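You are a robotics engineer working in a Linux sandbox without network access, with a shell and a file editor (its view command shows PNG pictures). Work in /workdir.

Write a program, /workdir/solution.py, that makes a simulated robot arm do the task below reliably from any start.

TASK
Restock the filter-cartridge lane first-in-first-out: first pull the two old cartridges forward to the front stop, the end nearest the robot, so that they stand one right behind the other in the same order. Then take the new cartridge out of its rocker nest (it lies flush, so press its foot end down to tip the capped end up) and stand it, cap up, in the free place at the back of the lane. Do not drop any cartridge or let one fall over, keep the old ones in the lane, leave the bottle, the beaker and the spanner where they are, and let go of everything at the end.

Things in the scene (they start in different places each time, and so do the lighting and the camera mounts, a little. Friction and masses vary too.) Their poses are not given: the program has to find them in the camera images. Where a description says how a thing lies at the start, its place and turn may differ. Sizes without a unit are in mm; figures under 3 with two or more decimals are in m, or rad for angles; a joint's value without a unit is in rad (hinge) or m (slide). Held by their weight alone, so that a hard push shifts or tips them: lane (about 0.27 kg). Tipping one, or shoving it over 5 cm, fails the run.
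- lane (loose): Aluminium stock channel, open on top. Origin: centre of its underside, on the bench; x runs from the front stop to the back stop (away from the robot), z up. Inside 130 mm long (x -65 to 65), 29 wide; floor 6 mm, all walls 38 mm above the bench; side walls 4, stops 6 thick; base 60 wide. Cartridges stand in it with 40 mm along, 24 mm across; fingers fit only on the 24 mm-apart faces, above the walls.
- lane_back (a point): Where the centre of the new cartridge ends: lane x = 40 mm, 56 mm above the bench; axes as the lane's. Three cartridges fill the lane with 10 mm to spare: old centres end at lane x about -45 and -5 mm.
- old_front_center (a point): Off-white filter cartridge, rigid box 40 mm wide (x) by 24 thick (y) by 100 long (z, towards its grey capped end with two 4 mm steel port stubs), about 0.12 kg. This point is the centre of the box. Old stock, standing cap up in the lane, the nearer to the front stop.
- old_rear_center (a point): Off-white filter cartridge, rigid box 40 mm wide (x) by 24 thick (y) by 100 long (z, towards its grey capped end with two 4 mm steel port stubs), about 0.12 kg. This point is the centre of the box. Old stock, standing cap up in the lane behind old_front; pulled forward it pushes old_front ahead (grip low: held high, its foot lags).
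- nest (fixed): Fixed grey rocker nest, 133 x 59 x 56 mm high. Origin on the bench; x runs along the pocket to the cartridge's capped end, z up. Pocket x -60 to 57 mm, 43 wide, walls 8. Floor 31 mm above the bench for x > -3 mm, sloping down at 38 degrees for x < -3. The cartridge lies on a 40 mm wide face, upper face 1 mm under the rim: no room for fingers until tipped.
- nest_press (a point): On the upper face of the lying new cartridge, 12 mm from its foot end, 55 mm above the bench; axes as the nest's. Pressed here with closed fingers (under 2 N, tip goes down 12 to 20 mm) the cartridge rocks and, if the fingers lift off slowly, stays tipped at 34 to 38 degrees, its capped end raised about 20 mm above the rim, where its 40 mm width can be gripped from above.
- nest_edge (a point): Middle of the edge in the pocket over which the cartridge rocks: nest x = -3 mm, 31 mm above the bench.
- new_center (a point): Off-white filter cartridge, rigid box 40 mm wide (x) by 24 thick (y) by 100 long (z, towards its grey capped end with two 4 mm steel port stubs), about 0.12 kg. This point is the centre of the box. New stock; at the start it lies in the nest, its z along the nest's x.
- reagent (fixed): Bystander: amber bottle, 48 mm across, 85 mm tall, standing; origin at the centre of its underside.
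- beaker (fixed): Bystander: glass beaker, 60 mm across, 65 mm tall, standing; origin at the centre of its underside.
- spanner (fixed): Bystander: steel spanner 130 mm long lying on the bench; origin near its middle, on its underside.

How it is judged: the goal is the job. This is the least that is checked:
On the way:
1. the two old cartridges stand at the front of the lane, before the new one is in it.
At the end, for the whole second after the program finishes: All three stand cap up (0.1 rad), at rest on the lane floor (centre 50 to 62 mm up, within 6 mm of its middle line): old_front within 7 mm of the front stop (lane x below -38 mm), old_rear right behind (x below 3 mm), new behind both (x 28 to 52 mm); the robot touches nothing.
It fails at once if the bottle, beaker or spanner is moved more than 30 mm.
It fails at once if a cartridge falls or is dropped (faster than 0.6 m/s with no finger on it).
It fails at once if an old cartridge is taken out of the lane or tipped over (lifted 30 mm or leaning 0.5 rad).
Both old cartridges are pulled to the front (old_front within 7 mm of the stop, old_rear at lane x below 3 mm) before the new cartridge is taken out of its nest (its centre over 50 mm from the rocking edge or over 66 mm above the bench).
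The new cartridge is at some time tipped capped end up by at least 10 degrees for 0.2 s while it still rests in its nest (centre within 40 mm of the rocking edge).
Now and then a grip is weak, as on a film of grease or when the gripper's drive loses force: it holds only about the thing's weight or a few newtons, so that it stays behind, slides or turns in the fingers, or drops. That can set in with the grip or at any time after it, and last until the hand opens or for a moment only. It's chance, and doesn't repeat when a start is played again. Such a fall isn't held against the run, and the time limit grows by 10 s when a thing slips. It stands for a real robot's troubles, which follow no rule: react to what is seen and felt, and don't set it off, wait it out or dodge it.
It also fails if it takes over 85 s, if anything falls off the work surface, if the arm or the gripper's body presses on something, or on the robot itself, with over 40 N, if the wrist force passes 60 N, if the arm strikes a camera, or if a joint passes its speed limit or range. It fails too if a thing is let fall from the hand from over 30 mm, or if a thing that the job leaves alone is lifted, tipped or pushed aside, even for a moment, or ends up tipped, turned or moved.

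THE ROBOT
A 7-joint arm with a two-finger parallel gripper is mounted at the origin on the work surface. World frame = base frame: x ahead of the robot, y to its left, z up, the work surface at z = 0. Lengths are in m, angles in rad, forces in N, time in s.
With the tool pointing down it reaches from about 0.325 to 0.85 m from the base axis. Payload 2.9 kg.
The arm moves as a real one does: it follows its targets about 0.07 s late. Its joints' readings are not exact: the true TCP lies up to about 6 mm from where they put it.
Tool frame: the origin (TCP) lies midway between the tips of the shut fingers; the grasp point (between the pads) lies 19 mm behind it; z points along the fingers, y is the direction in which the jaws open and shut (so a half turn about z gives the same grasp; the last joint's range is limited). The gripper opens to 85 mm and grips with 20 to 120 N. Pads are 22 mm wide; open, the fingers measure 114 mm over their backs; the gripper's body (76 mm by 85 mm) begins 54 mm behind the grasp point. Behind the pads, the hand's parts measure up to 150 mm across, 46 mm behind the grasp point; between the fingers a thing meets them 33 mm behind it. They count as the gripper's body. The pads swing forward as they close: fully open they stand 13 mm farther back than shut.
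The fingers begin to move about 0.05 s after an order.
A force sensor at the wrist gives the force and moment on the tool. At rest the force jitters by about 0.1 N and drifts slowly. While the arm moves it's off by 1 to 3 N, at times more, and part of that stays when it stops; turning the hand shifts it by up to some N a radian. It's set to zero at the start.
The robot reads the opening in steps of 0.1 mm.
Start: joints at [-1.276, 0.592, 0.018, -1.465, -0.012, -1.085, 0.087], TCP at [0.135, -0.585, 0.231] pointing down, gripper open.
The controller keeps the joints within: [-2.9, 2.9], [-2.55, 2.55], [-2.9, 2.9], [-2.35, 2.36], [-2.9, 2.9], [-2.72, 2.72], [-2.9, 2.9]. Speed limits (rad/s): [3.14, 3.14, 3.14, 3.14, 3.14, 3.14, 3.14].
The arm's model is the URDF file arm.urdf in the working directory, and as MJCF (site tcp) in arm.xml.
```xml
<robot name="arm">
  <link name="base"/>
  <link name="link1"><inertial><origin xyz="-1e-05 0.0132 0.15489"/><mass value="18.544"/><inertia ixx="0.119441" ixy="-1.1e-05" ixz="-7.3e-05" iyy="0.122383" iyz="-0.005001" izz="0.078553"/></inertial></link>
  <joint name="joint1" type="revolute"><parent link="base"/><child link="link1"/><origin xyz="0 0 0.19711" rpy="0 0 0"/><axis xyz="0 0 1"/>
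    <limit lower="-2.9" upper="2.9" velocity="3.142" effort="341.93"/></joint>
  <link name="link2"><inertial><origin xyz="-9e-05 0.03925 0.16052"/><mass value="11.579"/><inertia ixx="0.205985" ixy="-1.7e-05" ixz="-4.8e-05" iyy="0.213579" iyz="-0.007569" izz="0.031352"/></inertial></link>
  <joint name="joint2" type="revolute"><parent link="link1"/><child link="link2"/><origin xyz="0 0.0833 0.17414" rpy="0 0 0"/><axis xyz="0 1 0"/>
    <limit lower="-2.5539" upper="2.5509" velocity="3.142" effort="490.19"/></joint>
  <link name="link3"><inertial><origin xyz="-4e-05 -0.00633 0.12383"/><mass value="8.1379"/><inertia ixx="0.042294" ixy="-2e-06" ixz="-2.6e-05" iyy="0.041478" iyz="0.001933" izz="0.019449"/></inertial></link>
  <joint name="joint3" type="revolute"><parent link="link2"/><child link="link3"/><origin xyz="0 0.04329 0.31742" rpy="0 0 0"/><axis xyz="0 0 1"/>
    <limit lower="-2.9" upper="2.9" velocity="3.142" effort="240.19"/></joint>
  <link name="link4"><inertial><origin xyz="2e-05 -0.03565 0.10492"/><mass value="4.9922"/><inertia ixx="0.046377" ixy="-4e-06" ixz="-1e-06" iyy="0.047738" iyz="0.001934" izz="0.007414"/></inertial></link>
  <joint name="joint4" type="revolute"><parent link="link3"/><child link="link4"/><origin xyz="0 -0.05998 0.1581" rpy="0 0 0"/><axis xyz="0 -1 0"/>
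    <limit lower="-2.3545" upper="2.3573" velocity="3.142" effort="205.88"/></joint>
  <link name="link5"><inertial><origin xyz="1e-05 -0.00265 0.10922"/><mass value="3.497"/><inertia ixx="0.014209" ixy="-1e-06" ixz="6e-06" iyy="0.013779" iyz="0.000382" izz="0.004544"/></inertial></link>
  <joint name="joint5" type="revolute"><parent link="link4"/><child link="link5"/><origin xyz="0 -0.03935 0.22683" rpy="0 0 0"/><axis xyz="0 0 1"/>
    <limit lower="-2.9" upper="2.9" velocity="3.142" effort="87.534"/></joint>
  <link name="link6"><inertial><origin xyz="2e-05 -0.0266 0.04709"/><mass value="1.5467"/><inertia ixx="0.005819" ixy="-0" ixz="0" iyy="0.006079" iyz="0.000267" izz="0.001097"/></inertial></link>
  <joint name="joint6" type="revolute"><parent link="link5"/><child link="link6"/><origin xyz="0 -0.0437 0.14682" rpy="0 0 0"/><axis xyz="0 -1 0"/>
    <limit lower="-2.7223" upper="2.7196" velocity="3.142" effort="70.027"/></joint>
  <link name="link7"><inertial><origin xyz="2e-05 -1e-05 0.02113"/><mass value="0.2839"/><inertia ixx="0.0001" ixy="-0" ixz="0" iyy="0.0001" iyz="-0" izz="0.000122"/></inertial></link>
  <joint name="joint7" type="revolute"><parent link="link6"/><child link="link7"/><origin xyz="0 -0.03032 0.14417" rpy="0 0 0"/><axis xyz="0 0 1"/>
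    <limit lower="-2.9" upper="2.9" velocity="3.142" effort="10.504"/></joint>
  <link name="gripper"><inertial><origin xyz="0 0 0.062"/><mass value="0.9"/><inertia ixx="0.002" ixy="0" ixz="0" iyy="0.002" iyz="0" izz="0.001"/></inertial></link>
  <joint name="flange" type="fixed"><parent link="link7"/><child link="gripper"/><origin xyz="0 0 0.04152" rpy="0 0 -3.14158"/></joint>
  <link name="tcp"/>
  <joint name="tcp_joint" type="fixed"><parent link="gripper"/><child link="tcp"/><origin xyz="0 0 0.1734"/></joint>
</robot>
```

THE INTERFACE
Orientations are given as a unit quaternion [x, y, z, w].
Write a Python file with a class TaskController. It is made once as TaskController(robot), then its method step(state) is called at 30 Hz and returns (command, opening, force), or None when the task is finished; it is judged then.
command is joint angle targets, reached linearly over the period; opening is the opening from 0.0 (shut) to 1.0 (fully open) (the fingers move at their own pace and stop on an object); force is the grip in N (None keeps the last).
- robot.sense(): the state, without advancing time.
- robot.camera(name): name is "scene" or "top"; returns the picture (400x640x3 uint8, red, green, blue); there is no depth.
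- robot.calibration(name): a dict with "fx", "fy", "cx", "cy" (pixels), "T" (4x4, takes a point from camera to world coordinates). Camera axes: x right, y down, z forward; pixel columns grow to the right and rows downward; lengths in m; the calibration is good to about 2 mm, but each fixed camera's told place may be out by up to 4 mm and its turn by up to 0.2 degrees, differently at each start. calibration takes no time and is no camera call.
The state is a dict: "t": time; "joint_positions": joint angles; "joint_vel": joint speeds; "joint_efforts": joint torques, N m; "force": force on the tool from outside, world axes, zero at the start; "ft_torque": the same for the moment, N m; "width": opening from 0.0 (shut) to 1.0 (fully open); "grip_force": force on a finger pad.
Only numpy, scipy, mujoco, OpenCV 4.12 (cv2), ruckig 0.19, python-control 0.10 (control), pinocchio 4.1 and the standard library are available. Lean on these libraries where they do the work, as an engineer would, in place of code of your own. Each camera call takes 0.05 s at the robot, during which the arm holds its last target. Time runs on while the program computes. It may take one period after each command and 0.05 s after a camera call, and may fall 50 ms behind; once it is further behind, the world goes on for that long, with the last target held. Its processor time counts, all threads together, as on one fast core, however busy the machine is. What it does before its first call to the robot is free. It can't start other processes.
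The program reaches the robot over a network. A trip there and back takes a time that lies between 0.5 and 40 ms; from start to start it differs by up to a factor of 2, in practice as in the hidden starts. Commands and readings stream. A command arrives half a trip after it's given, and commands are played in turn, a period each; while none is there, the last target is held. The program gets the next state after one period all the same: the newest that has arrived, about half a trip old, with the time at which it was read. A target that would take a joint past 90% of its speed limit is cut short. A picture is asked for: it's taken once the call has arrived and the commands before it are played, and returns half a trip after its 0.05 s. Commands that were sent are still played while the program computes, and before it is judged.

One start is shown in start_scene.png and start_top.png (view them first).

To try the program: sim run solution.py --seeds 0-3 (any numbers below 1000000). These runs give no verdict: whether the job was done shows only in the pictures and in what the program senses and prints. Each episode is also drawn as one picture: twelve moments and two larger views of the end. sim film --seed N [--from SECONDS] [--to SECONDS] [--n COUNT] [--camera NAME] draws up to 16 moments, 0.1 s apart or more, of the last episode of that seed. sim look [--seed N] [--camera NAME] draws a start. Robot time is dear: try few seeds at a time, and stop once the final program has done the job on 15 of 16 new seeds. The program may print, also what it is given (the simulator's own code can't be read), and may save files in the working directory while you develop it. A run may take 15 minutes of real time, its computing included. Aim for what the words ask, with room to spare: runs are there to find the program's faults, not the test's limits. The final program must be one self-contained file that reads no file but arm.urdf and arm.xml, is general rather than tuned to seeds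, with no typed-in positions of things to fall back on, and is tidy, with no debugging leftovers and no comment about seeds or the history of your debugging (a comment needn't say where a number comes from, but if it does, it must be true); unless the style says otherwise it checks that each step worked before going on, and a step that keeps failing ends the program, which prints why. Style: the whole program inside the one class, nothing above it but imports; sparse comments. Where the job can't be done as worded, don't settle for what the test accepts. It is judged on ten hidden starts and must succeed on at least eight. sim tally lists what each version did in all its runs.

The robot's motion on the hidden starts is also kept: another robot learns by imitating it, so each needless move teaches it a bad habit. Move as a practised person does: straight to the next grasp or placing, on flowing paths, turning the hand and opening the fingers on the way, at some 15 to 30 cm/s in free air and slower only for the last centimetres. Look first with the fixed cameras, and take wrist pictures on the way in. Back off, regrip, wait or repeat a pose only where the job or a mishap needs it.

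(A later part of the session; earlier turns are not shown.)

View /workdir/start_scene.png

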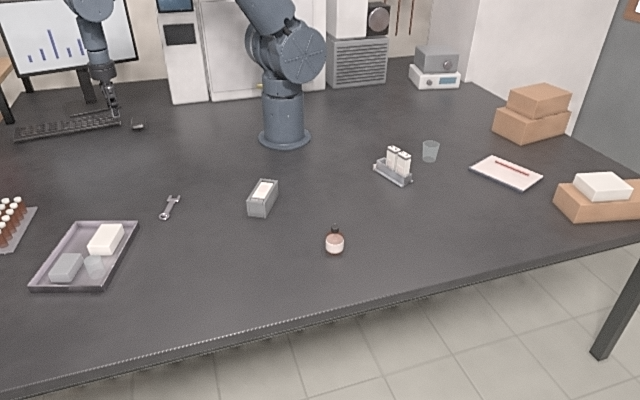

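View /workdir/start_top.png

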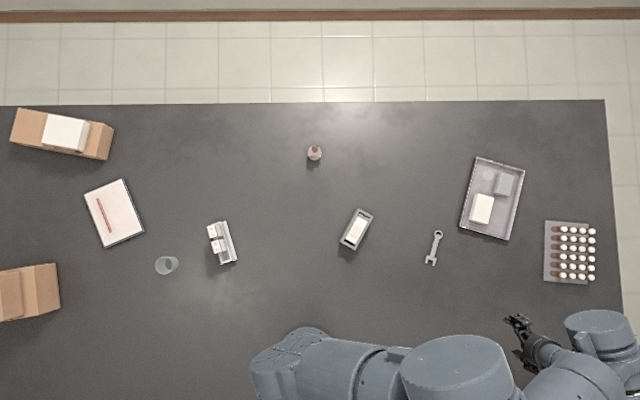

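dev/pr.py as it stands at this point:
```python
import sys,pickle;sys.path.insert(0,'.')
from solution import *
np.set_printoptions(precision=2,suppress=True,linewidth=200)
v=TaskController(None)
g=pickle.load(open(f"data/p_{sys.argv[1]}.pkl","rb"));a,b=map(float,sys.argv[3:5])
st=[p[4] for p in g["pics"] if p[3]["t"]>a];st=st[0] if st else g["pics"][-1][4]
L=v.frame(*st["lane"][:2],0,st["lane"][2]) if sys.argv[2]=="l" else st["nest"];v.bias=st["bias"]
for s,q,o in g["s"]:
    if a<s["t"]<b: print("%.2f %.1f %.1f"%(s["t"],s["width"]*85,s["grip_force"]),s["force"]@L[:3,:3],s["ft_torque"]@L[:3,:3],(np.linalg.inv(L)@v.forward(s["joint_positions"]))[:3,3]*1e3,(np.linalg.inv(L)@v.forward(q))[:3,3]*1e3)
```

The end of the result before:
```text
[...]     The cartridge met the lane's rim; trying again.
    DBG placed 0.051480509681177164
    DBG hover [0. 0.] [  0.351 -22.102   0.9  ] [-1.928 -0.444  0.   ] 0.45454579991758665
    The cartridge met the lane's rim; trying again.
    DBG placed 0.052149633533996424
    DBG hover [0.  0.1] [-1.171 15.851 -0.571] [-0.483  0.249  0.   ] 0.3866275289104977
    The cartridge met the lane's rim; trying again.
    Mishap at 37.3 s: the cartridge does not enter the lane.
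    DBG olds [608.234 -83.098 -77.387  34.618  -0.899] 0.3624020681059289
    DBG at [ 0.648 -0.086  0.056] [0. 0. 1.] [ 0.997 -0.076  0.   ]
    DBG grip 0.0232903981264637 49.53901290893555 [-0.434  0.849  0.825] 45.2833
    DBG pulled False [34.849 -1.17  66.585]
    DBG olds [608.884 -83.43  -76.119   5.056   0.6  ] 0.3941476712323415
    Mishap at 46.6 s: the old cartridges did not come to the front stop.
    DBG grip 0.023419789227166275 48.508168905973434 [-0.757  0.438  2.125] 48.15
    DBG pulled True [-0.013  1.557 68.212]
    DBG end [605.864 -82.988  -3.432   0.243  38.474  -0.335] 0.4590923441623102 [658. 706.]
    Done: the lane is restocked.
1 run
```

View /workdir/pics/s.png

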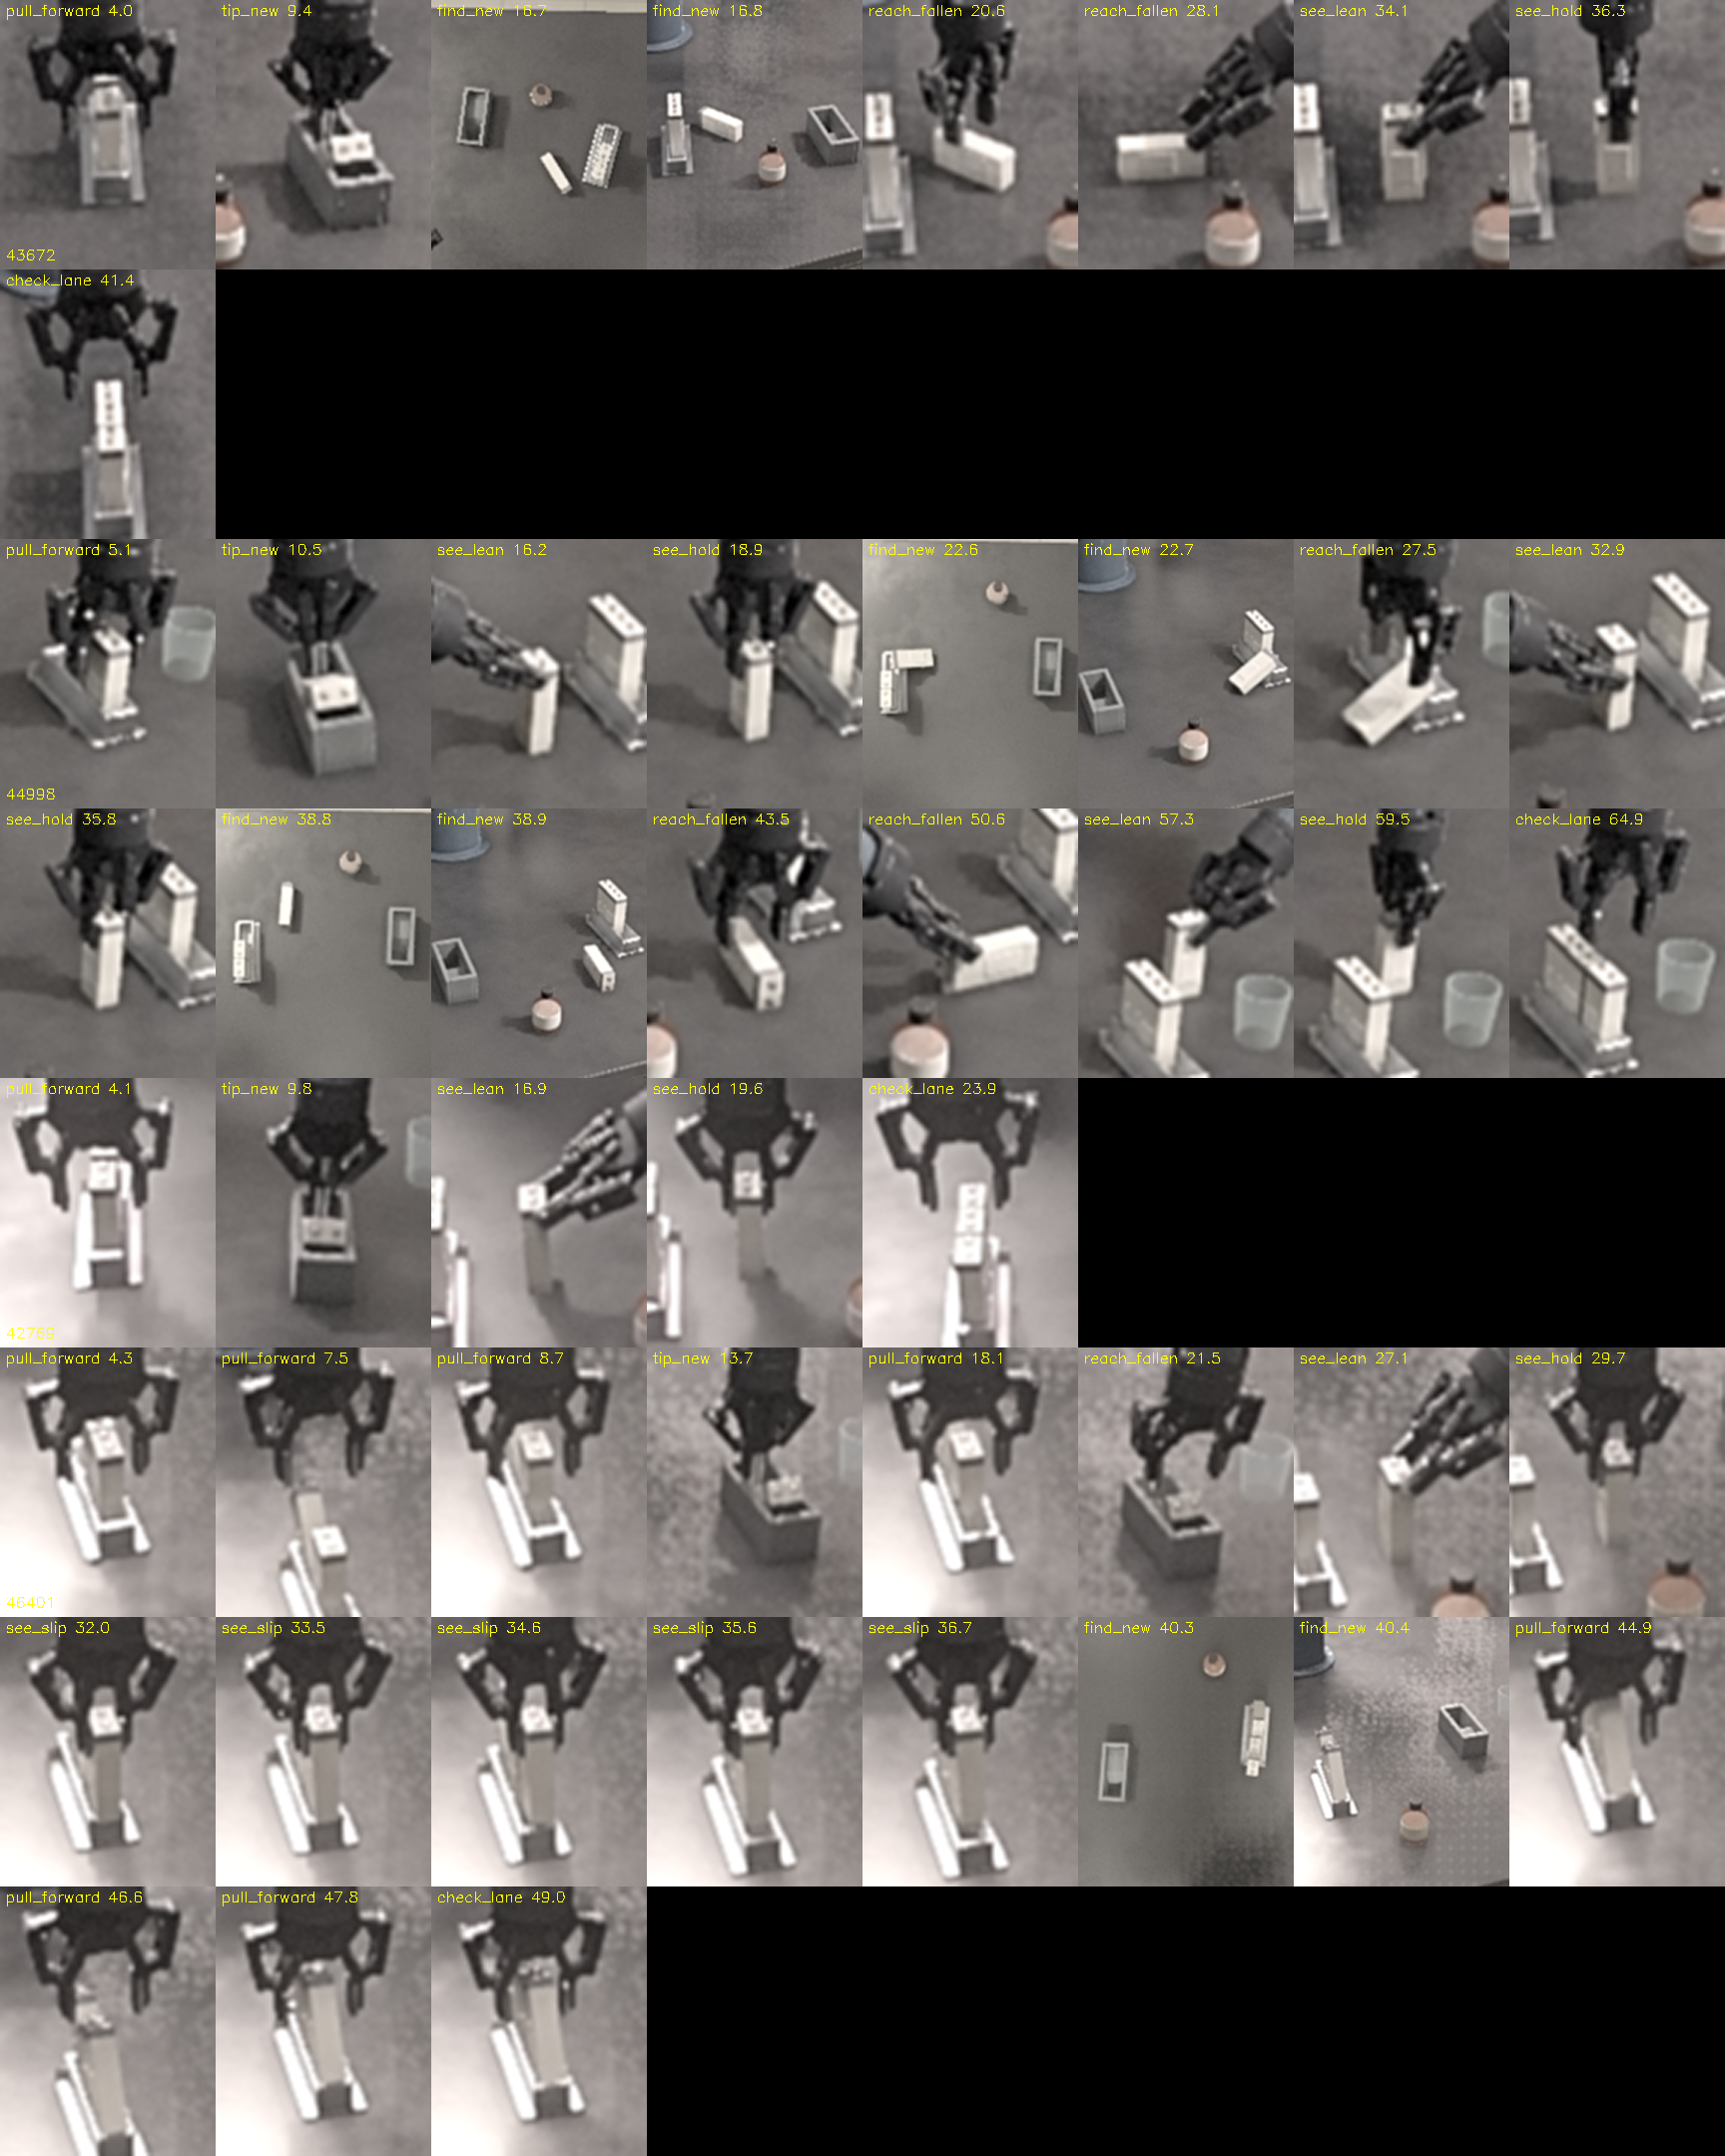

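```bash
cd /workdir; python dev/pr.py 46401 l 4.7 6.9 | cut -c1-120 | awk 'NR%2'; sim film --seed 6 --from 5.2 --to 7.4 --n 12
```

```text
4.72 23.4 49.3 [-2.12  0.93  8.79] [ 0.06  0.21 -0.03] [36.29 -0.7  65.01] [36.44 -0.71 65.22]
4.79 23.4 50.1 [-0.61  0.23  7.43] [ 0.16  0.06 -0.03] [36.43 -0.23 65.01] [36.41 -0.71 66.24]
4.86 23.4 49.5 [-0.36  0.63  4.05] [ 0.39 -0.12 -0.02] [36.46 -0.45 65.02] [35.7  -0.69 67.51]
4.92 23.4 48.9 [-1.37 -0.21 -2.02] [-0.    0.1  -0.02] [36.1  -0.49 65.3 ] [33.17 -0.63 67.98]
4.99 23.4 48.9 [ 1.02 -0.35 -0.43] [-0.01 -0.12 -0.01] [36.99 -0.52 67.41] [29.6  -0.55 68.  ]
5.06 23.4 48.9 [-0.15 -0.22 -0.09] [-0.03 -0.01 -0.02] [33.51 -0.52 67.87] [25.93 -0.47 68.  ]
5.12 23.8 10.0 [ 0.98 -0.54 -1.79] [-0.01 -0.2  -0.  ] [29.28 -0.2  67.23] [22.26 -0.39 68.  ]
5.19 23.9 0.1 [-0.62 -0.05 -0.21] [ 0.02 -0.   -0.02] [25.27 -0.25 67.56] [18.6  -0.31 68.  ]
5.26 23.9 0.7 [-0.24 -0.05 -0.37] [ 0.05 -0.13 -0.02] [21.84 -0.78 68.29] [14.93 -0.22 68.  ]
5.33 23.9 0.5 [ 0.21  0.02 -0.13] [ 0.06 -0.13 -0.03] [18.72 -0.8  68.95] [11.27 -0.14 68.  ]
5.39 23.9 1.0 [0.78 0.38 0.75] [ 0.14 -0.23 -0.04] [15.46 -0.77 69.22] [ 7.69 -0.06 68.  ]
5.46 23.9 1.9 [1.18 0.51 1.7 ] [ 0.21 -0.31 -0.02] [11.95 -0.85 69.23] [ 4.95 -0.01 67.94]
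5.53 23.9 1.5 [0.76 0.36 1.86] [ 0.13 -0.24 -0.02] [ 8.21 -0.75 69.1 ] [ 3.26  0.   67.78]
5.59 23.9 0.5 [-0.02 -0.31  1.03] [-0.01 -0.1  -0.  ] [ 4.81 -0.33 68.89] [ 1.8  0.  67.6]
5.66 23.9 0.5 [ 0.45 -0.28  1.05] [-0.03 -0.12 -0.  ] [ 2.97 -0.24 68.67] [ 0.35  0.   67.42]
5.72 23.9 0.4 [ 0.32 -0.05  1.1 ] [-0.03 -0.13 -0.01] [ 1.87 -0.17 68.26] [-1.11  0.   67.24]
5.79 23.9 0.7 [-0.29 -0.58  1.26] [-0.06 -0.12 -0.02] [ 0.41 -0.11 67.58] [-2.56  0.   67.05]
5.86 23.9 0.7 [ 0.13 -0.35  0.93] [-0.06 -0.15 -0.  ] [-1.16 -0.08 67.1 ] [-4.02  0.   66.87]
5.92 23.9 0.6 [ 0.19 -0.24  0.96] [-0.05 -0.13 -0.02] [-2.69 -0.03 66.83] [-5.48  0.   66.69]
5.99 23.9 0.4 [-0.01  0.11  0.39] [-0.04 -0.11 -0.02] [-4.24  0.   66.67] [-6.93  0.   66.51]
6.06 23.9 0.3 [-0.16 -0.05  0.45] [-0.02 -0.09 -0.02] [-5.71  0.01 66.56] [-8.39  0.   66.33]
6.12 23.9 0.1 [-0.48 -0.24  0.23] [-0.02 -0.01 -0.02] [-7.2   0.01 66.45] [-9.8   0.   66.15]
6.19 23.9 0.1 [-0.64 -0.15  0.11] [-0.02 -0.01 -0.02] [-8.69  0.02 66.26] [-10.75   0.    66.03]
6.26 23.9 0.0 [-0.57  0.18  0.54] [-0.02  0.02 -0.01] [-10.09   0.02  66.12] [-10.99   0.    66.  ]
6.33 23.9 0.0 [-0.65  0.06  0.09] [-0.01  0.03 -0.02] [-11.06   0.01  66.1 ] [-11.06  -0.    66.  ]
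6.39 23.9 0.0 [-0.66 -0.06  0.2 ] [-0.01  0.03 -0.02] [-11.23  -0.01  66.22] [-11.06  -0.    66.  ]
6.46 23.9 0.0 [-0.39 -0.22  0.09] [-0.    0.   -0.02] [-11.13   0.    66.2 ] [-11.06  -0.    66.  ]
6.53 29.9 0.0 [-0.69 -0.12  0.01] [ 0.01  0.01 -0.02] [-11.2    0.02  66.13] [-11.06  -0.    66.  ]
6.59 39.7 0.0 [-0.54 -0.06  0.22] [ 0.    0.02 -0.01] [-11.13   0.02  66.19] [-11.06  -0.    66.  ]
6.66 49.6 0.0 [-0.61 -0.11  0.06] [-0.    0.01 -0.02] [-11.16   0.02  66.15] [-11.06  -0.    66.96]
6.72 54.0 0.0 [-0.52 -0.09 -0.05] [-0.    0.01 -0.01] [-11.16   0.    66.17] [-11.06  -0.    70.31]
6.79 54.0 0.0 [-0.42 -0.09 -0.1 ] [ 0.    0.01 -0.01] [-11.13   0.07  66.25] [-11.04  -0.    76.87]
6.86 54.0 0.0 [-0.52 -0.18 -1.01] [ 0.01  0.03 -0.01] [-12.47   0.13  68.  ] [-11.03  -0.01  86.85]
picture: /workdir/pics/part_0_6.png
```

```bash
cd /workdir && cat -n solution.py | sed -n 1,560p
```

```bash
cd /workdir && cat -n solution.py | sed -n '560,$p'
```

View /workdir/pics/part_0_6.png

```text
     1	import cv2
     2	import mujoco
     3	import numpy as np
     4	from scipy.ndimage import gaussian_filter1d
     5	from scipy.optimize import differential_evolution, least_squares
     6	from scipy.spatial.distance import cdist
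     7	from scipy.spatial.transform import Rotation
     8	
     9	
    10	class TaskController:
    11	    """Restocks the lane: pull the old cartridges forward, tip the new one, stand it on the
    12	    bench, take it by its other faces (the only grip that fits the lane) and put it in."""
    13	
    14	    class Mishap(Exception):
    15	        pass
    16	
    17	    class WeakGrip(Mishap):
    18	        pass
    19	
    20	    DT = 1 / 30
    21	    STROKE = 0.085
    22	    FAST = 0.28
    23	    GRIP = 50.0
    24	    TURN_RADIUS = 0.18
    25	    ACCELERATION = 0.8
    26	    JOINT_SPEED = 1.9
    27	    CLEAR_HEIGHT = 0.142
    28	    HOLD_HEIGHT = 0.065
    29	    TIPPED = np.radians(35.5)
    30	    SUBPIXELS = 5
    31	    # The arm's zero errors and friction lag in rad, measured by touching the bench and watching the hand.
    32	    JOINT_ZERO = np.array([0.7, -4.5, 4.8, 2.8, -2.3, 1.7, 0]) / 1000
    33	    JOINT_FRICTION = np.array([4.5, 6.0, 3.5, 5.0, 4.2, 6.0, 1.7]) / 1000
    34	
    35	    # Boxes as (low corner, high corner) in the frame of the thing.
    36	    LANE = np.array([[-71, -30, 0, 71, -18.5, 6], [-71, 18.5, 0, 71, 30, 6], [-65, -14.5, 0, 65, 14.5, 6],
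    37	                     [-65, -18.5, 6, 65, -14.5, 38], [-65, 14.5, 6, 65, 18.5, 38],
    38	                     [-71, -18.5, 0, -65, 18.5, 38], [65, -18.5, 0, 71, 18.5, 38]]) / 1000
    39	    NEST = np.array([[-60, -21.5, 0, -3, 21.5, 2], [-3, -21.5, 0, 57, 21.5, 31],
    40	                     [-60, -29.5, 0, 57, -21.5, 56], [-60, 21.5, 0, 57, 29.5, 56],
    41	                     [-68, -29.5, 0, -60, 29.5, 56], [57, -29.5, 0, 65, 29.5, 56]]) / 1000
    42	    CARTRIDGE = np.array([[-20, -12, -50, 20, 12, 42], [-20, -12, 42, 20, 12, 50],
    43	                          [-13, -3, 50, -7, 3, 54], [7, -3, 50, 13, 3, 54]]) / 1000
    44	    PALM = np.array([[-8, -38, -125, 8, 38, -98], [-24, -15, -125, 24, 15, -86]]) / 1000
    45	    BARREL = np.array([[-35, -14.5, -220, 35, 14.5, -111]]) / 1000
    46	    NOTHING = np.zeros((0, 8, 3))
    47	    CORNERS = np.array([[i & 1, i >> 1 & 1, i >> 2] for i in range(8)], float)
    48	    FACES = np.array([[0, 2, 6, 4], [0, 1, 5, 4], [0, 1, 3, 2], [1, 3, 7, 5], [2, 3, 7, 6], [4, 5, 7, 6]])
    49	
    50	    def __init__(self, robot):
    51	        cv2.setNumThreads(1)
    52	        self.robot = robot
    53	        self.model = mujoco.MjModel.from_xml_path("arm.xml")
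    54	        self.data = mujoco.MjData(self.model)
    55	        self.opening = self.STROKE
    56	        self.bias = np.zeros(3)
    57	        self.q = self.last_q = None
    58	        self.heading, self.absorbed = np.zeros(7), np.zeros(7)
    59	        self.job = self.restock()
    60	
    61	    # ---- geometry
    62	
    63	    @staticmethod
    64	    def frame(x=0.0, y=0.0, z=0.0, yaw=0.0, pitch=0.0, roll=0.0):
    65	        (a, b, c), (d, e, f) = np.cos([yaw, pitch, roll]), np.sin([yaw, pitch, roll])
    66	        return np.array([[a * b, a * e * f - d * c, a * e * c + d * f, x],
    67	                         [d * b, d * e * f + a * c, d * e * c - a * f, y],
    68	                         [-e, b * f, b * c, z], [0, 0, 0, 1]])
    69	
    70	    def solid(self, pose, boxes):
    71	        local = boxes[:, None, :3] + self.CORNERS * (boxes[:, None, 3:] - boxes[:, None, :3])
    72	        return local @ pose[:3, :3].T + pose[:3, 3]
    73	
    74	    def lane_solid(self, lane, olds):
    75	        """lane: (x, y, yaw); olds: (x, y, lean) in the lane, front one first."""
    76	        pose = self.frame(*lane[:2], 0, lane[2])
    77	        return np.concatenate([self.solid(pose, self.LANE)] + [
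    78	            self.solid(pose @ self.frame(x, y, 0.006 + 0.05 * np.cos(lean) + 0.02 * abs(np.sin(lean)), 0, lean), self.CARTRIDGE)
    79	            for x, y, lean in np.reshape(olds, (-1, 3))])
    80	
    81	    def in_nest(self, tilt, slide):
    82	        return self.frame(-0.003, 0, 0.031, 0, -tilt) @ self.frame(0.003 + slide, 0, 0.012, np.pi / 2, 0, np.pi / 2)
    83	
    84	    def hand_solid(self, pose, width):
    85	        """The gripper as it shows in the pictures: links from (y, z) to (y, z) in mm, then its body."""
    86	        pad = width * 500
    87	        swing = np.arcsin((pad - 5.7) / 57.5)
    88	        knuckle = -101.7 + 57.5 * np.cos(swing)
    89	        crank = (31.6 + 31.5 * np.cos(0.58 - swing), -108.2 + 31.5 * np.sin(0.58 - swing))
    90	        links = [((pad + 6, knuckle + 40), (pad + 6, knuckle), 12, 8),
    91	                 ((pad + 4, knuckle + 1), (pad + 29.5, knuckle - 6.5), 4, 8.5),
    92	                 ((pad + 25.5, knuckle - 6.5), crank, 9, 12.5),
    93	                 ((pad + 8.5, knuckle), (14.2, -101.7), 8, 16),
    94	                 (crank, (30.6, -107.7), 5, 2)]
    95	        parts = []
    96	        for side in (-1, 1):
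    97	            for (y0, z0), (y1, z1), thick, half in links:
    98	                link = self.frame(0, side * y0 / 1000, z0 / 1000, roll=np.arctan2(z1 - z0, side * (y1 - y0)))
    99	                box = np.array([[-half, 0, -thick / 2, half, np.hypot(y1 - y0, z1 - z0), thick / 2]])
   100	                parts.append(self.solid(pose @ link, box / 1000))
   101	        parts.append(self.solid(pose, self.PALM))
   102	        parts += [self.solid(pose @ self.frame(yaw=yaw), self.BARREL) for yaw in np.arange(4) * np.pi / 4]
   103	        return np.concatenate(parts)
   104	
   105	    @staticmethod
   106	    def resting(x, y, z, heading, rise, roll):
   107	        """Cartridge poses from the heading and rise of the capped end; at roll 0 a wide face is up."""
   108	        angles = np.column_stack(np.broadcast_arrays(heading, np.pi / 2 - rise, np.pi / 2 + roll))
   109	        poses = np.tile(np.eye(4), (len(angles), 1, 1))
   110	        poses[:, :3, :3] = Rotation.from_euler("ZYZ", angles).as_matrix()
   111	        poses[:, :3, 3] = np.column_stack(np.broadcast_arrays(x, y, z))
   112	        return poses
   113	
   114	    @staticmethod
   115	    def lowest(pose):
   116	        return pose[..., 2, 3] - np.abs(pose[..., 2, :3]) @ [0.02, 0.012, 0.05]
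   117	
   118	    def lane_pose(self):
   119	        return self.frame(*self.lane[:2], 0, self.lane[2])
   120	
   121	    def downward(self, base, x, y, z):
   122	        """Tool pose at a point of base, pointing down, jaws along base's y, the wrist least turned."""
   123	        pose = base @ self.frame(x, y, z, pitch=np.pi)
   124	        return pose if pose[:2, 0] @ pose[:2, 3] > 0 else pose @ self.frame(yaw=np.pi)
   125	
   126	    def raised(self, pose, dz):
   127	        return self.frame(z=dz) @ pose
   128	
   129	    def blend(self, a, b, share):
   130	        pose = a + share * (b - a)
   131	        pose[:3, :3] = cv2.Rodrigues(share * cv2.Rodrigues(b[:3, :3] @ a[:3, :3].T)[0])[0] @ a[:3, :3]
   132	        return pose
   133	
   134	    def tallest_between(self, a, b, margin):
   135	        obstacles = self.obstacles()
   136	        run, points = b[:2, 3] - a[:2, 3], obstacles[:, :2] - a[:2, 3]
   137	        along = np.clip(points @ run / (run @ run + 1e-9), 0, 1)
   138	        near = np.linalg.norm(points - along[:, None] * run, axis=1) < margin
   139	        return obstacles[near, 2].max(initial=0)
   140	
   141	    # ---- vision
   142	
   143	    @staticmethod
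   144	    def make_camera(calibration, nudge=np.zeros(6)):
   145	        c = calibration
   146	        pose = c["T"].copy()
   147	        pose[:3, :3] = cv2.Rodrigues(nudge[3:])[0] @ pose[:3, :3]
   148	        pose[:3, 3] += nudge[:3]
   149	        K = np.array([[c["fx"], 0, c["cx"]], [0, c["fy"], c["cy"]], [0, 0, 1]])
   150	        return {"P": K @ np.linalg.inv(pose)[:3], "eye": pose[:3, 3]}
   151	
   152	    @staticmethod
   153	    def project(camera, points):
   154	        h = points @ camera["P"][:, :3].T + camera["P"][:, 3]
   155	        return h[..., :2] / h[..., 2:]
   156	
   157	    def paint_order(self, camera, boxes):
   158	        """The visible faces as (box, face), hindmost first, ordered by separating planes."""
   159	        axes = boxes[:, [1, 2, 4]] - boxes[:, :1]
   160	        size = np.linalg.norm(axes, axis=2)
   161	        axes = axes / size[..., None]
   162	        origin = np.einsum("iab,ib->ia", axes, boxes[:, 0])
   163	        local = (axes.reshape(-1, 3) @ boxes.reshape(-1, 3).T).reshape(len(boxes), 3, -1, 8) - origin[..., None, None]
   164	        eye = axes @ camera["eye"] - origin
   165	        seen = np.hstack([eye < 0, eye > size])
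   166	        gaps = np.hstack([-local.max(3), local.min(3) - size[..., None]])
   167	        gap, behind = gaps.max(1), np.take_along_axis(seen, gaps.argmax(1), 1)
   168	        uv = self.project(camera, boxes)
   169	        meet = (uv.min(1)[:, None] < uv.max(1)).all(2)
   170	        covers = np.where(gap >= gap.T, ~behind, behind.T) & meet & meet.T & (np.maximum(gap, gap.T) > -0.004)
   171	        np.fill_diagonal(covers, False)
   172	        count, order = covers.sum(1), []
   173	        for _ in boxes:
   174	            i = count.argmin()
   175	            count -= covers[:, i]
   176	            count[i] = 2 * len(boxes)
   177	            order += [(i, face) for face in np.flatnonzero(seen[i])]
   178	        return np.array(order)
   179	
   180	    def paint(self, canvas, camera, boxes, order, tones, origin):
   181	        uv = (self.project(camera, boxes) - origin + 0.5) * self.SUBPIXELS - 0.5
   182	        quads = np.rint(uv[order[:, :1], self.FACES[order[:, 1]]] * 16).astype(np.int32)
   183	        for quad, tone in zip(quads, tones.tolist()):
   184	            cv2.fillConvexPoly(canvas, quad, tone, cv2.LINE_8, 4)
   185	        return canvas
   186	
   187	    @staticmethod
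   188	    def optics(image, blur):
   189	        image = cv2.GaussianBlur(image, (0, 0), np.hypot(0.55, blur))
   190	        return 1.5 * image - 0.5 * cv2.GaussianBlur(image, (7, 7), 1.0)
   191	
   192	    def compare(self, camera, grey, scene, x, steps, blur, window=None):
   193	        """Draws scene(x) = (boxes in focus, other boxes, hand boxes) with the best-fitting shade on each
   194	        face; returns the weighted Jacobian and residual against the picture, and the misfit."""
   195	        focus, others, hand = scene(x)
   196	        moving = hand[:12] if len(steps) and any((scene(x + step)[2] != hand).any() for step in steps[:1]) else self.NOTHING
   197	        uv = self.project(camera, np.concatenate([focus, moving]) if window is None else window).reshape(-1, 2)
   198	        low = np.clip(uv.min(0).astype(int) - 5, 0, np.array(grey.shape[::-1]) - 9)
   199	        high = np.maximum(uv.max(0).astype(int) + 7, low + 9)
   200	        image = grey[low[1]:high[1], low[0]:high[0]]
   201	        (rows, cols), n = image.shape, self.SUBPIXELS
   202	        boxes = np.concatenate([focus, others, hand])
   203	        order = self.paint_order(camera, boxes)
   204	        shaded = order[:, 0] < len(boxes) - len(hand)
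   205	        label = np.where(shaded, 1 + np.cumsum(shaded), 1)
   206	        count = label.max() + 1
   207	        labels = self.paint(np.zeros((rows * n, cols * n), np.uint8), camera, boxes, order, label, low)
   208	        cell = np.arange(rows * n)[:, None] // n * cols + np.arange(cols * n) // n
   209	        cover = np.bincount((cell * count + labels).ravel(), minlength=rows * cols * count)
   210	        cover = cover.reshape(rows, cols, count).astype(np.float32) / n ** 2
   211	        covered = (cover[..., 0] < 0.9).astype(np.uint8)
   212	        bench = (cv2.dilate(covered, None, iterations=1 + (blur > 0.8)) == 0).astype(np.float32)
   213	        back = ((cv2.GaussianBlur(image * bench, (0, 0), 1.5 + blur) + 1e-4 * image.mean())
   214	                / (cv2.GaussianBlur(bench, (0, 0), 1.5 + blur) + 1e-4))
   215	        used = cv2.dilate(covered, None, iterations=2) > 0
   216	        if blur:
   217	            image = cv2.GaussianBlur(image, (0, 0), blur)
   218	        A = self.optics(cover, blur)[used]
   219	        A, target = A[:, 1:], image[used] - A[:, 0] * back[used]
   220	        weight = np.ones(len(A), np.float32)
   221	        for _ in range(3):
   222	            weighted = A.T * weight
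   223	            normal = weighted @ A + 0.02 * np.eye(count - 1)
   224	            tones = np.linalg.solve(normal, weighted @ target + 0.02 * image.mean())
   225	            residual = target - A @ tones
   226	            weight = (1 / (1 + (residual / 20) ** 2)).astype(np.float32)
   227	        misfit = np.log1p((residual / 20) ** 2)
   228	        if not len(steps):
   229	            return misfit.sum() + np.log1p(((image - back)[~used] / 20) ** 2).sum()
   230	        tones = np.clip(tones, 0, 255)[label - 1]
   231	        canvas = cv2.resize(np.clip(back, 0, 255).astype(np.uint8), labels.shape[::-1], interpolation=cv2.INTER_NEAREST)
   232	
   233	        def drawn(x):
   234	            fine = self.paint(canvas.copy(), camera, np.concatenate(scene(x)), order, tones, low)
   235	            return cv2.resize(fine, (cols, rows), interpolation=cv2.INTER_AREA).astype(np.float32)
   236	
   237	        slopes = np.dstack([(drawn(x + step) - drawn(x - step)) / np.float32(2 * step.sum()) for step in steps])
   238	        J = self.optics(slopes, blur)[used].reshape(len(A), -1)
   239	        J = J - A @ np.linalg.solve(normal, weighted @ J)
   240	        scale = np.sqrt(weight) / 30
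   241	        return J * scale[:, None], residual * scale, misfit.mean()
   242	
   243	    def misfit(self, view, window, focus, others, hand, blur=0.8):
   244	        """Total misfit within a fixed window, by which rival scenes can be ranked."""
   245	        return self.compare(*view, lambda _: (focus, others, hand), None, [], blur, window)
   246	
   247	    def fit(self, views, scene, start, spread, blurs=(1.2, 0.8, 0.5, 0, 0)):
   248	        """Gauss-Newton fit of scene(x, view number) to the pictures. spread is the prior's: zero
   249	        fixes a parameter, and 0.05 or more marks an angle."""
   250	        start, spread = np.array(start, float), np.array(spread, float)
   251	        free = spread > 0
   252	        steps = np.diag(np.where(spread < 0.05, 0.001, 0.02))[free]
   253	        x = start.copy()
   254	        for blur in blurs:
   255	            H, g, misfit = np.diag(spread[free] ** -2), (start - x)[free] / spread[free] ** 2, 0
   256	            for i, (camera, grey) in enumerate(views):
   257	                J, residual, cost = self.compare(camera, grey, lambda p: scene(p, i), x, steps, blur)
   258	                H, g, misfit = H + J.T @ J, g + J.T @ residual, misfit + cost / len(views)
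   259	            x[free] += 1.3 * np.linalg.solve(H, g)
< truncated lines 260-347 >
...      def lane_scene(p, i):
   348	            return self.lane_solid(p[[2 * i, 2 * i + 1, 4]], p[5:]), self.NOTHING, self.NOTHING
   349	
   350	        # Each camera gets a position of its own for a thing; their disagreement then corrects the cameras.
   351	        rough = self.search(views, [(0.056, -0.068, 0.065, 0.0295, 1), (0.056, -0.05, 0.042, 0.02, 1)])
   352	        nest, nest_misfit = self.fit(views, nest_scene, np.r_[rough[:2], rough, 0], [0.02] * 4 + [0.2, 0.001], blurs)
   353	        rough = self.search(views, [(0.006, -0.071, 0.071, 0.03, 0.7), (0.038, -0.071, 0.071, 0.0185, 0.5),
   354	                                    (0.106, -0.025, 0.055, 0.012, 0)], avoid=nest[:2])
   355	        apart = (nest[2:4] - nest[:2]) / 2
   356	        lane, lane_misfit = self.fit(views, lane_scene, np.r_[rough[:2] - apart, rough[:2] + apart, rough[2], -0.013, 0, 0, 0.04, 0, 0],
   357	                                     [0.02] * 4 + [0.2] + [0.02, 0.001, 0] * 2, blurs)
   358	        print("DBG survey", nest, lane, nest_misfit, lane_misfit, (nest[2:4] - nest[:2]) * 1e3, (lane[2:4] - lane[:2]) * 1e3)
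   359	        if max(nest_misfit, lane_misfit) > 0.8:
   360	            raise self.Mishap("the lane and the nest are not both in sight")
   361	        pixels = [self.project(camera, np.array([[*thing[2 * i:2 * i + 2], 0.045] for thing in (nest, lane)]))
   362	                  for i, (camera, _) in enumerate(views)]
   363	        sigma = np.repeat([0.0025, 0.002], 3)
   364	
   365	        def disagreement(p):
   366	            points = np.c_[p[12:].reshape(2, 2), [0.045] * 2]
   367	            errors = [self.project(self.make_camera(c, n * sigma), points) - uv
   368	                      for c, n, uv in zip(told, p[:12].reshape(2, 6), pixels)]
   369	            return np.r_[p[:12], np.ravel(errors) / 0.15]
   370	
   371	        p = least_squares(disagreement, np.r_[np.zeros(12), nest[:2], lane[:2]], method="lm").x
   372	        self.cameras = {name: self.make_camera(c, n * sigma) for name, c, n in zip(names, told, p[:12].reshape(2, 6))}
   373	        self.nest = self.frame(*p[12:14], 0, nest[4])
   374	        self.new = self.nest @ self.in_nest(0, nest[5])
   375	        self.lane, self.olds = np.r_[p[14:], lane[4]], lane[5:].reshape(2, 3)
   376	        self.front_was = self.olds[0, 0]
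   377	        self.map_bench(names, views, colours)
   378	
   379	    def map_bench(self, names, views, colours):
   380	        """Keeps each camera's view of the bench without the new cartridge, and lists the
   381	        obstacles as points (x, y, height, room to leave around it)."""
   382	        self.empty, self.busy, self.olds_were = {}, {}, self.lane_solid(self.lane, self.olds)[len(self.LANE):]
   383	        pocket = self.solid(self.nest, np.array([[-0.06, -0.0215, 0.055, 0.057, 0.0215, 0.056]]))
   384	        rim = self.nest @ np.mgrid[-0.05:0.05:9j, -0.0255:0.0255:2j, 0.056:0.056:1j, 1:2].reshape(4, -1)
   385	        for name, (_, grey), colour in zip(names, views, colours):
   386	            u, v = np.rint(self.project(self.cameras[name], rim[:3].T)).astype(int).T
   387	            self.empty[name] = np.where(self.silhouette(self.cameras[name], pocket, 0), 0.75 * np.median(grey[v, u]), grey)
   388	            self.busy[name] = self.stands_out(colour)
   389	        top = self.cameras["top"]
   390	        clutter = self.busy["top"] & ~self.silhouette(top, self.fixtures(), 3)
   391	        xy = self.on_plane(top, np.argwhere(clutter)[::3, ::-1], 0.04)[:, :2]
   392	        xy = xy[np.linalg.norm(xy - self.lane[:2], axis=1) < 0.55]
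   393	        self.clutter = np.c_[xy, np.full(len(xy), 0.085), np.full(len(xy), 0.1)]
   394	
   395	    def obstacles(self):
   396	        points = [self.clutter]
   397	        for pose, end, half, height, room in ((self.nest, 0.066, 0.026, 0.056, 0.068), (self.lane_pose(), 0.068, 0.016, 0.038, 0.07),
   398	                                              (self.lane_pose() @ self.frame(-0.025), 0.038, 0.01, 0.11, 0.085)):
   399	            xy = np.mgrid[-end:end:15j, -half:half:3j].reshape(2, -1).T @ pose[:2, :2].T + pose[:2, 3]
   400	            points.append(np.c_[xy, np.full(len(xy), height), np.full(len(xy), room)])
   401	        return np.concatenate(points)
   402	
   403	    def fixtures(self):
   404	        return np.concatenate([self.lane_solid(self.lane, self.olds), self.solid(self.nest, self.NEST)])
   405	
   406	    def hand_now(self):
   407	        return self.hand_solid(self.felt(), self.width())
   408	
   409	    def across_view(self, point):
   410	        return np.cross(point - self.cameras["scene"]["eye"], [0, 0, 1]) / np.linalg.norm((point - self.cameras["scene"]["eye"])[:2])
   411	
   412	    def see_hand(self, view):
   413	        """Corrects the offset between the joints' hand and the camera's; it shows best across the line of sight."""
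   414	        things, hand = np.concatenate([self.fixtures(), self.solid(self.new, self.CARTRIDGE)]), self.hand_now()
   415	        shift, misfit = self.fit([view], lambda p, _: (self.NOTHING, things, hand + p), np.zeros(3), [0.004, 0.004, 0], (1.5, 1.0, 0.5, 0))
   416	        across = self.across_view(self.felt()[:3, 3])
   417	        self.bias += 0.35 * shift + 0.65 * (shift @ across) * across
   418	        print("DBG hand", self.bias * 1e3, shift * 1e3, misfit)
   419	
   420	    def see_olds(self, views, nearby=NOTHING):
   421	        """Finds the lane and the old cartridges anywhere along it; the rear one can only have pushed the front one."""
   422	        nest, hand = np.concatenate([self.solid(self.nest, self.NEST), nearby]), self.hand_now()
   423	
   424	        def olds(rear, y):
   425	            return np.array([[min(rear - 0.04, self.front_was), y / 2, 0], [rear, y, 0]])
   426	
   427	        window = self.solid(self.lane_pose(), np.array([[-0.071, -0.03, 0, 0.071, 0.03, 0.11]]))
   428	        rear = min(np.arange(-0.005, 0.046, 0.01),
   429	                   key=lambda x: sum(self.misfit(view, window, self.lane_solid(self.lane, olds(x, 0)), nest, hand) for view in views))
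   430	        spread = [0.002, 0.002, 0] if len(views) == 1 else [0.01, 0.01, 0.1]
   431	        p, misfit = self.fit(views, lambda p, _: (self.lane_solid(p[:3], olds(*p[3:])), nest, hand), np.r_[self.lane, rear, 0],
   432	                             spread + [0.004, 0.001], (1.5, 1.2) * (len(views) - 1) + (1.2, 0.8, 0.5, 0))
   433	        self.lane, self.olds = np.r_[p[:2], p[2] if abs(p[2] - self.lane[2]) > 0.03 else self.lane[2]], olds(*p[3:])
   434	        print("DBG olds", p * 1e3, misfit)
   435	
   436	    def olds_at_front(self):
   437	        return self.olds[1, 0] < 0
   438	
   439	    def see_lean(self, ref, touched):
   440	        """Pose of the held cartridge, meant to be upright on the bench, that may have turned about the jaw axis."""
   441	        view, things = self.picture("scene"), self.fixtures()
   442	        tool, hand = self.felt(), self.hand_now()
   443	        turns, dx, dz = np.mgrid[-1:1:51j, -0.006:0.006:5j, -0.003:0.012:6j].reshape(3, -1)
   444	        slips = np.tile(np.eye(4), (len(turns), 1, 1))
   445	        slips[:, :3, :3] = Rotation.from_euler("y", turns[:, None]).as_matrix()
   446	        slips[:, 0, 3], slips[:, 2, 3] = dx, dz - 0.008
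   447	        poses = tool @ slips @ self.frame(z=0.008) @ ref
   448	        hidden = self.silhouette(view[0], hand, 2) | self.silhouette(view[0], things, 1)
   449	        scores = self.edge_scorer(*view, hidden)(poses)
   450	        best = scores.argmax()
   451	        turned = abs(turns[best]) > 0.1 and scores[best] > 1.25 * scores[np.abs(turns) < 0.1].max()
   452	        guess = poses[best] if turned else tool @ ref
   453	        print("DBG lean", turns[best], scores[best], scores[np.abs(turns) < 0.1].max())
   454	
   455	        def placed(p):
   456	            pose = guess.copy()
   457	            pose[:3, :3] = cv2.Rodrigues(p[3] * tool[:3, 1])[0] @ guess[:3, :3]
   458	            pose[:3, 3] += tool[:3, 1] * p[0] + np.cross(tool[:3, 1], [0, 0, 1]) * p[1] + [0, 0, p[2]]
   459	            return self.raised(pose, -self.lowest(pose)) if touched else pose
   460	
   461	        p, misfit = self.fit([view], lambda p, _: (self.solid(placed(p), self.CARTRIDGE), things, hand), np.zeros(4),
   462	                             [0.002 * touched, 0.004, 0.004 * (not touched), 0.1], (1.2, 0.8, 0.5, 0))
   463	        print("DBG new", p * 1e3, misfit)
   464	        return placed(p)
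   465	
   466	    def changes(self, views):
   467	        """From what has changed on the bench: the top camera's map of brighter pixels, and a function
   468	        that tells how well cartridges at many poses account for the change."""
   469	        moved = np.concatenate([self.lane_solid(self.lane, self.olds)[len(self.LANE):], self.olds_were, self.hand_now()])
   470	        scorers, maps = [], []
   471	        for empty, (camera, grey) in zip(self.empty.values(), views):
   472	            hidden = self.silhouette(camera, moved, 1)
   473	            change = grey - empty * np.median(grey[::4, ::4] / (empty[::4, ::4] + 1))
   474	            scorers.append(self.edge_scorer(camera, change, hidden))
   475	            maps.append(np.clip((change - 18) / 18, -1, 1).astype(np.float32) * ~hidden)
   476	        top, brighter = views[0][0], maps[0]
   477	        inside = np.mgrid[-0.017:0.017:3j, -0.009:0.009:2j, -0.046:0.046:7j].reshape(3, -1).T
   478	        pixel = np.linalg.norm(np.diff(self.on_plane(top, [[320, 200], [321, 200]], 0.04), axis=0))
   479	
   480	        solids = ((np.linalg.inv(self.nest), self.NEST[1:]),
   481	                  (np.linalg.inv(self.lane_pose()), np.array([[-0.071, -0.0185, 0, 0.071, 0.0185, 0.038], [-0.065, -0.012, 0, 0.015, 0.012, 0.106]])))
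   482	
   483	        def score(poses):
   484	            points = inside @ poses[:, :3, :3].transpose(0, 2, 1) + poses[:, None, :3, 3]
   485	            area = np.abs(poses[:, 2, :3]) @ [0.024 * 0.1, 0.04 * 0.1, 0.04 * 0.024] / pixel ** 2
   486	            lit = cv2.remap(brighter, self.project(top, points).astype(np.float32), None, cv2.INTER_LINEAR).mean(1)
   487	            clash = 2000 * np.maximum(-self.lowest(poses) - 0.002, 0)
   488	            for inverse, boxes in solids:
   489	                local = points @ inverse[:3, :3].T + inverse[:3, 3]
   490	                clash += sum(cv2.inRange(local, box[:3], box[3:]).sum(1) / 255 for box in boxes)
   491	            return sum(scorer(poses) for scorer in scorers) + 0.7 * area * lit - 25 * clash
   492	
   493	        return brighter, score
   494	
   495	    def find_new(self):
   496	        """Finds the new cartridge wherever it has come to rest."""
   497	        views = [self.picture(name) for name in self.empty]
   498	        self.see_olds(views)
   499	        brighter, score = self.changes(views)
   500	        _, _, stats, centres = cv2.connectedComponentsWithStats(cv2.morphologyEx((brighter > 0).astype(np.uint8), cv2.MORPH_OPEN, None))
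   501	        centres = self.on_plane(views[0][0], centres[1:], 0.04)[:, :2]
   502	        areas = stats[1:, cv2.CC_STAT_AREA] * (np.linalg.norm(centres - self.new[:2, 3], axis=1) < 0.3)
   503	        spots = [centres[i] for i in np.argsort(-areas)[:2] if areas[i] > max(25, 0.5 * areas.max())]
   504	        slot = self.lane_pose() @ self.frame(0.04, 0, 0.056)
   505	        things = self.fixtures()
   506	
   507	        # Ways to rest, as ranges of (height, rise, roll); the freer ones must fit clearly better.
   508	        quarter, found = np.pi / 2, []
   509	        ways = ((1, (0.012, 0.012), (0, 0), (0, 0)), (1, (0.02, 0.02), (0, 0), (quarter, quarter)), (1, (0.05, 0.05), (quarter, quarter), (0, 0)),
   510	                (0.9, (0.015, 0.095), (0, quarter), (-0.3, 0.3)), (0.87, (0.015, 0.095), (0, quarter), (0.3, np.pi - 0.3)))
   511	        for x, y in spots or [slot[:2, 3]]:
   512	            for trust, z, rise, roll in ways:
   513	                bounds = [(x - 0.045, x + 0.045), (y - 0.045, y + 0.045), z, (-np.pi, np.pi), rise, roll]
   514	                best = differential_evolution(lambda p: -score(self.resting(*p)), bounds, strategy="rand1bin", maxiter=150, popsize=24, tol=3e-3,
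   515	                                              mutation=(0.3, 0.7), recombination=0.9, seed=0, polish=False, vectorized=True, updating="deferred")
   516	                found.append((-best.fun * trust, trust, best.x, np.minimum(np.ptp(bounds, axis=1), [0.004] * 3 + [0.1] * 3)))
   517	        rivals = [(1, pose) for pose in (slot, self.nest @ self.in_nest(0, 0), self.nest @ self.in_nest(self.TIPPED, -0.002))]
   518	        for _, trust, start, spread in sorted(found, key=lambda item: -item[0])[:4]:
   519	            reversed_start = start * [1, 1, 1, 1, -1, -1] + [0, 0, 0, np.pi, 0, 0]
   520	            for guess in (start, reversed_start)[:1 + (start[4] < 1)]:
   521	                p, _ = self.fit(views, lambda p, _: (self.solid(self.resting(*p)[0], self.CARTRIDGE), things, self.NOTHING), guess, spread)
   522	                rivals.append((trust * (1 if p[4] > -0.15 else 0.9), self.resting(*p)[0]))
   523	
   524	        def gain(pose):
   525	            window = self.solid(self.frame(*pose[:3, 3]), np.array([[-0.06, -0.06, -0.05, 0.06, 0.06, 0.05]]))
   526	            return sum(self.misfit(view, window, self.NOTHING, things, self.NOTHING)
   527	                       - self.misfit(view, window, self.solid(pose, self.CARTRIDGE), things, self.NOTHING) for view in views)
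   528	
   529	        gains = [trust * gain(pose) for trust, pose in rivals]
   530	        for g, (trust, pose) in zip(gains, rivals): print("DBG rival", round(g), trust, round(score(pose[None])[0]), pose[:3, 3], pose[:3, 2], pose[2, 0].round(2))
   531	        best = rivals[np.argmax(gains)][1]
   532	        if best is not slot:
   533	            self.see_olds(views, self.solid(best, self.CARTRIDGE))
   534	        return best
   535	
   536	    # ---- arm
   537	
   538	    def forward(self, q):
   539	        self.data.qpos[:] = q + self.JOINT_ZERO
   540	        mujoco.mj_kinematics(self.model, self.data)
   541	        pose = np.eye(4)
   542	        pose[:3, :3] = self.data.site_xmat[0].reshape(3, 3)
   543	        pose[:3, 3] = self.data.site_xpos[0] + self.bias
   544	        return pose
   545	
   546	    def felt(self):
   547	        return self.forward(self.state["joint_positions"])
   548	
   549	    def commanded(self):
   550	        return self.forward(self.q)
   551	
   552	    def width(self):
   553	        return self.state["width"] * self.STROKE
   554	
   555	    def weak(self):
   556	        return self.state["grip_force"] < 0.5 * self.GRIP
   557	
   558	    def inverse(self, pose, q, rounds=2):
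   559	        J, ease = np.zeros((6, 7)), np.array([1, 1, 0.15, 1, 1, 1, 2])
   560	        for _ in range(rounds):
```

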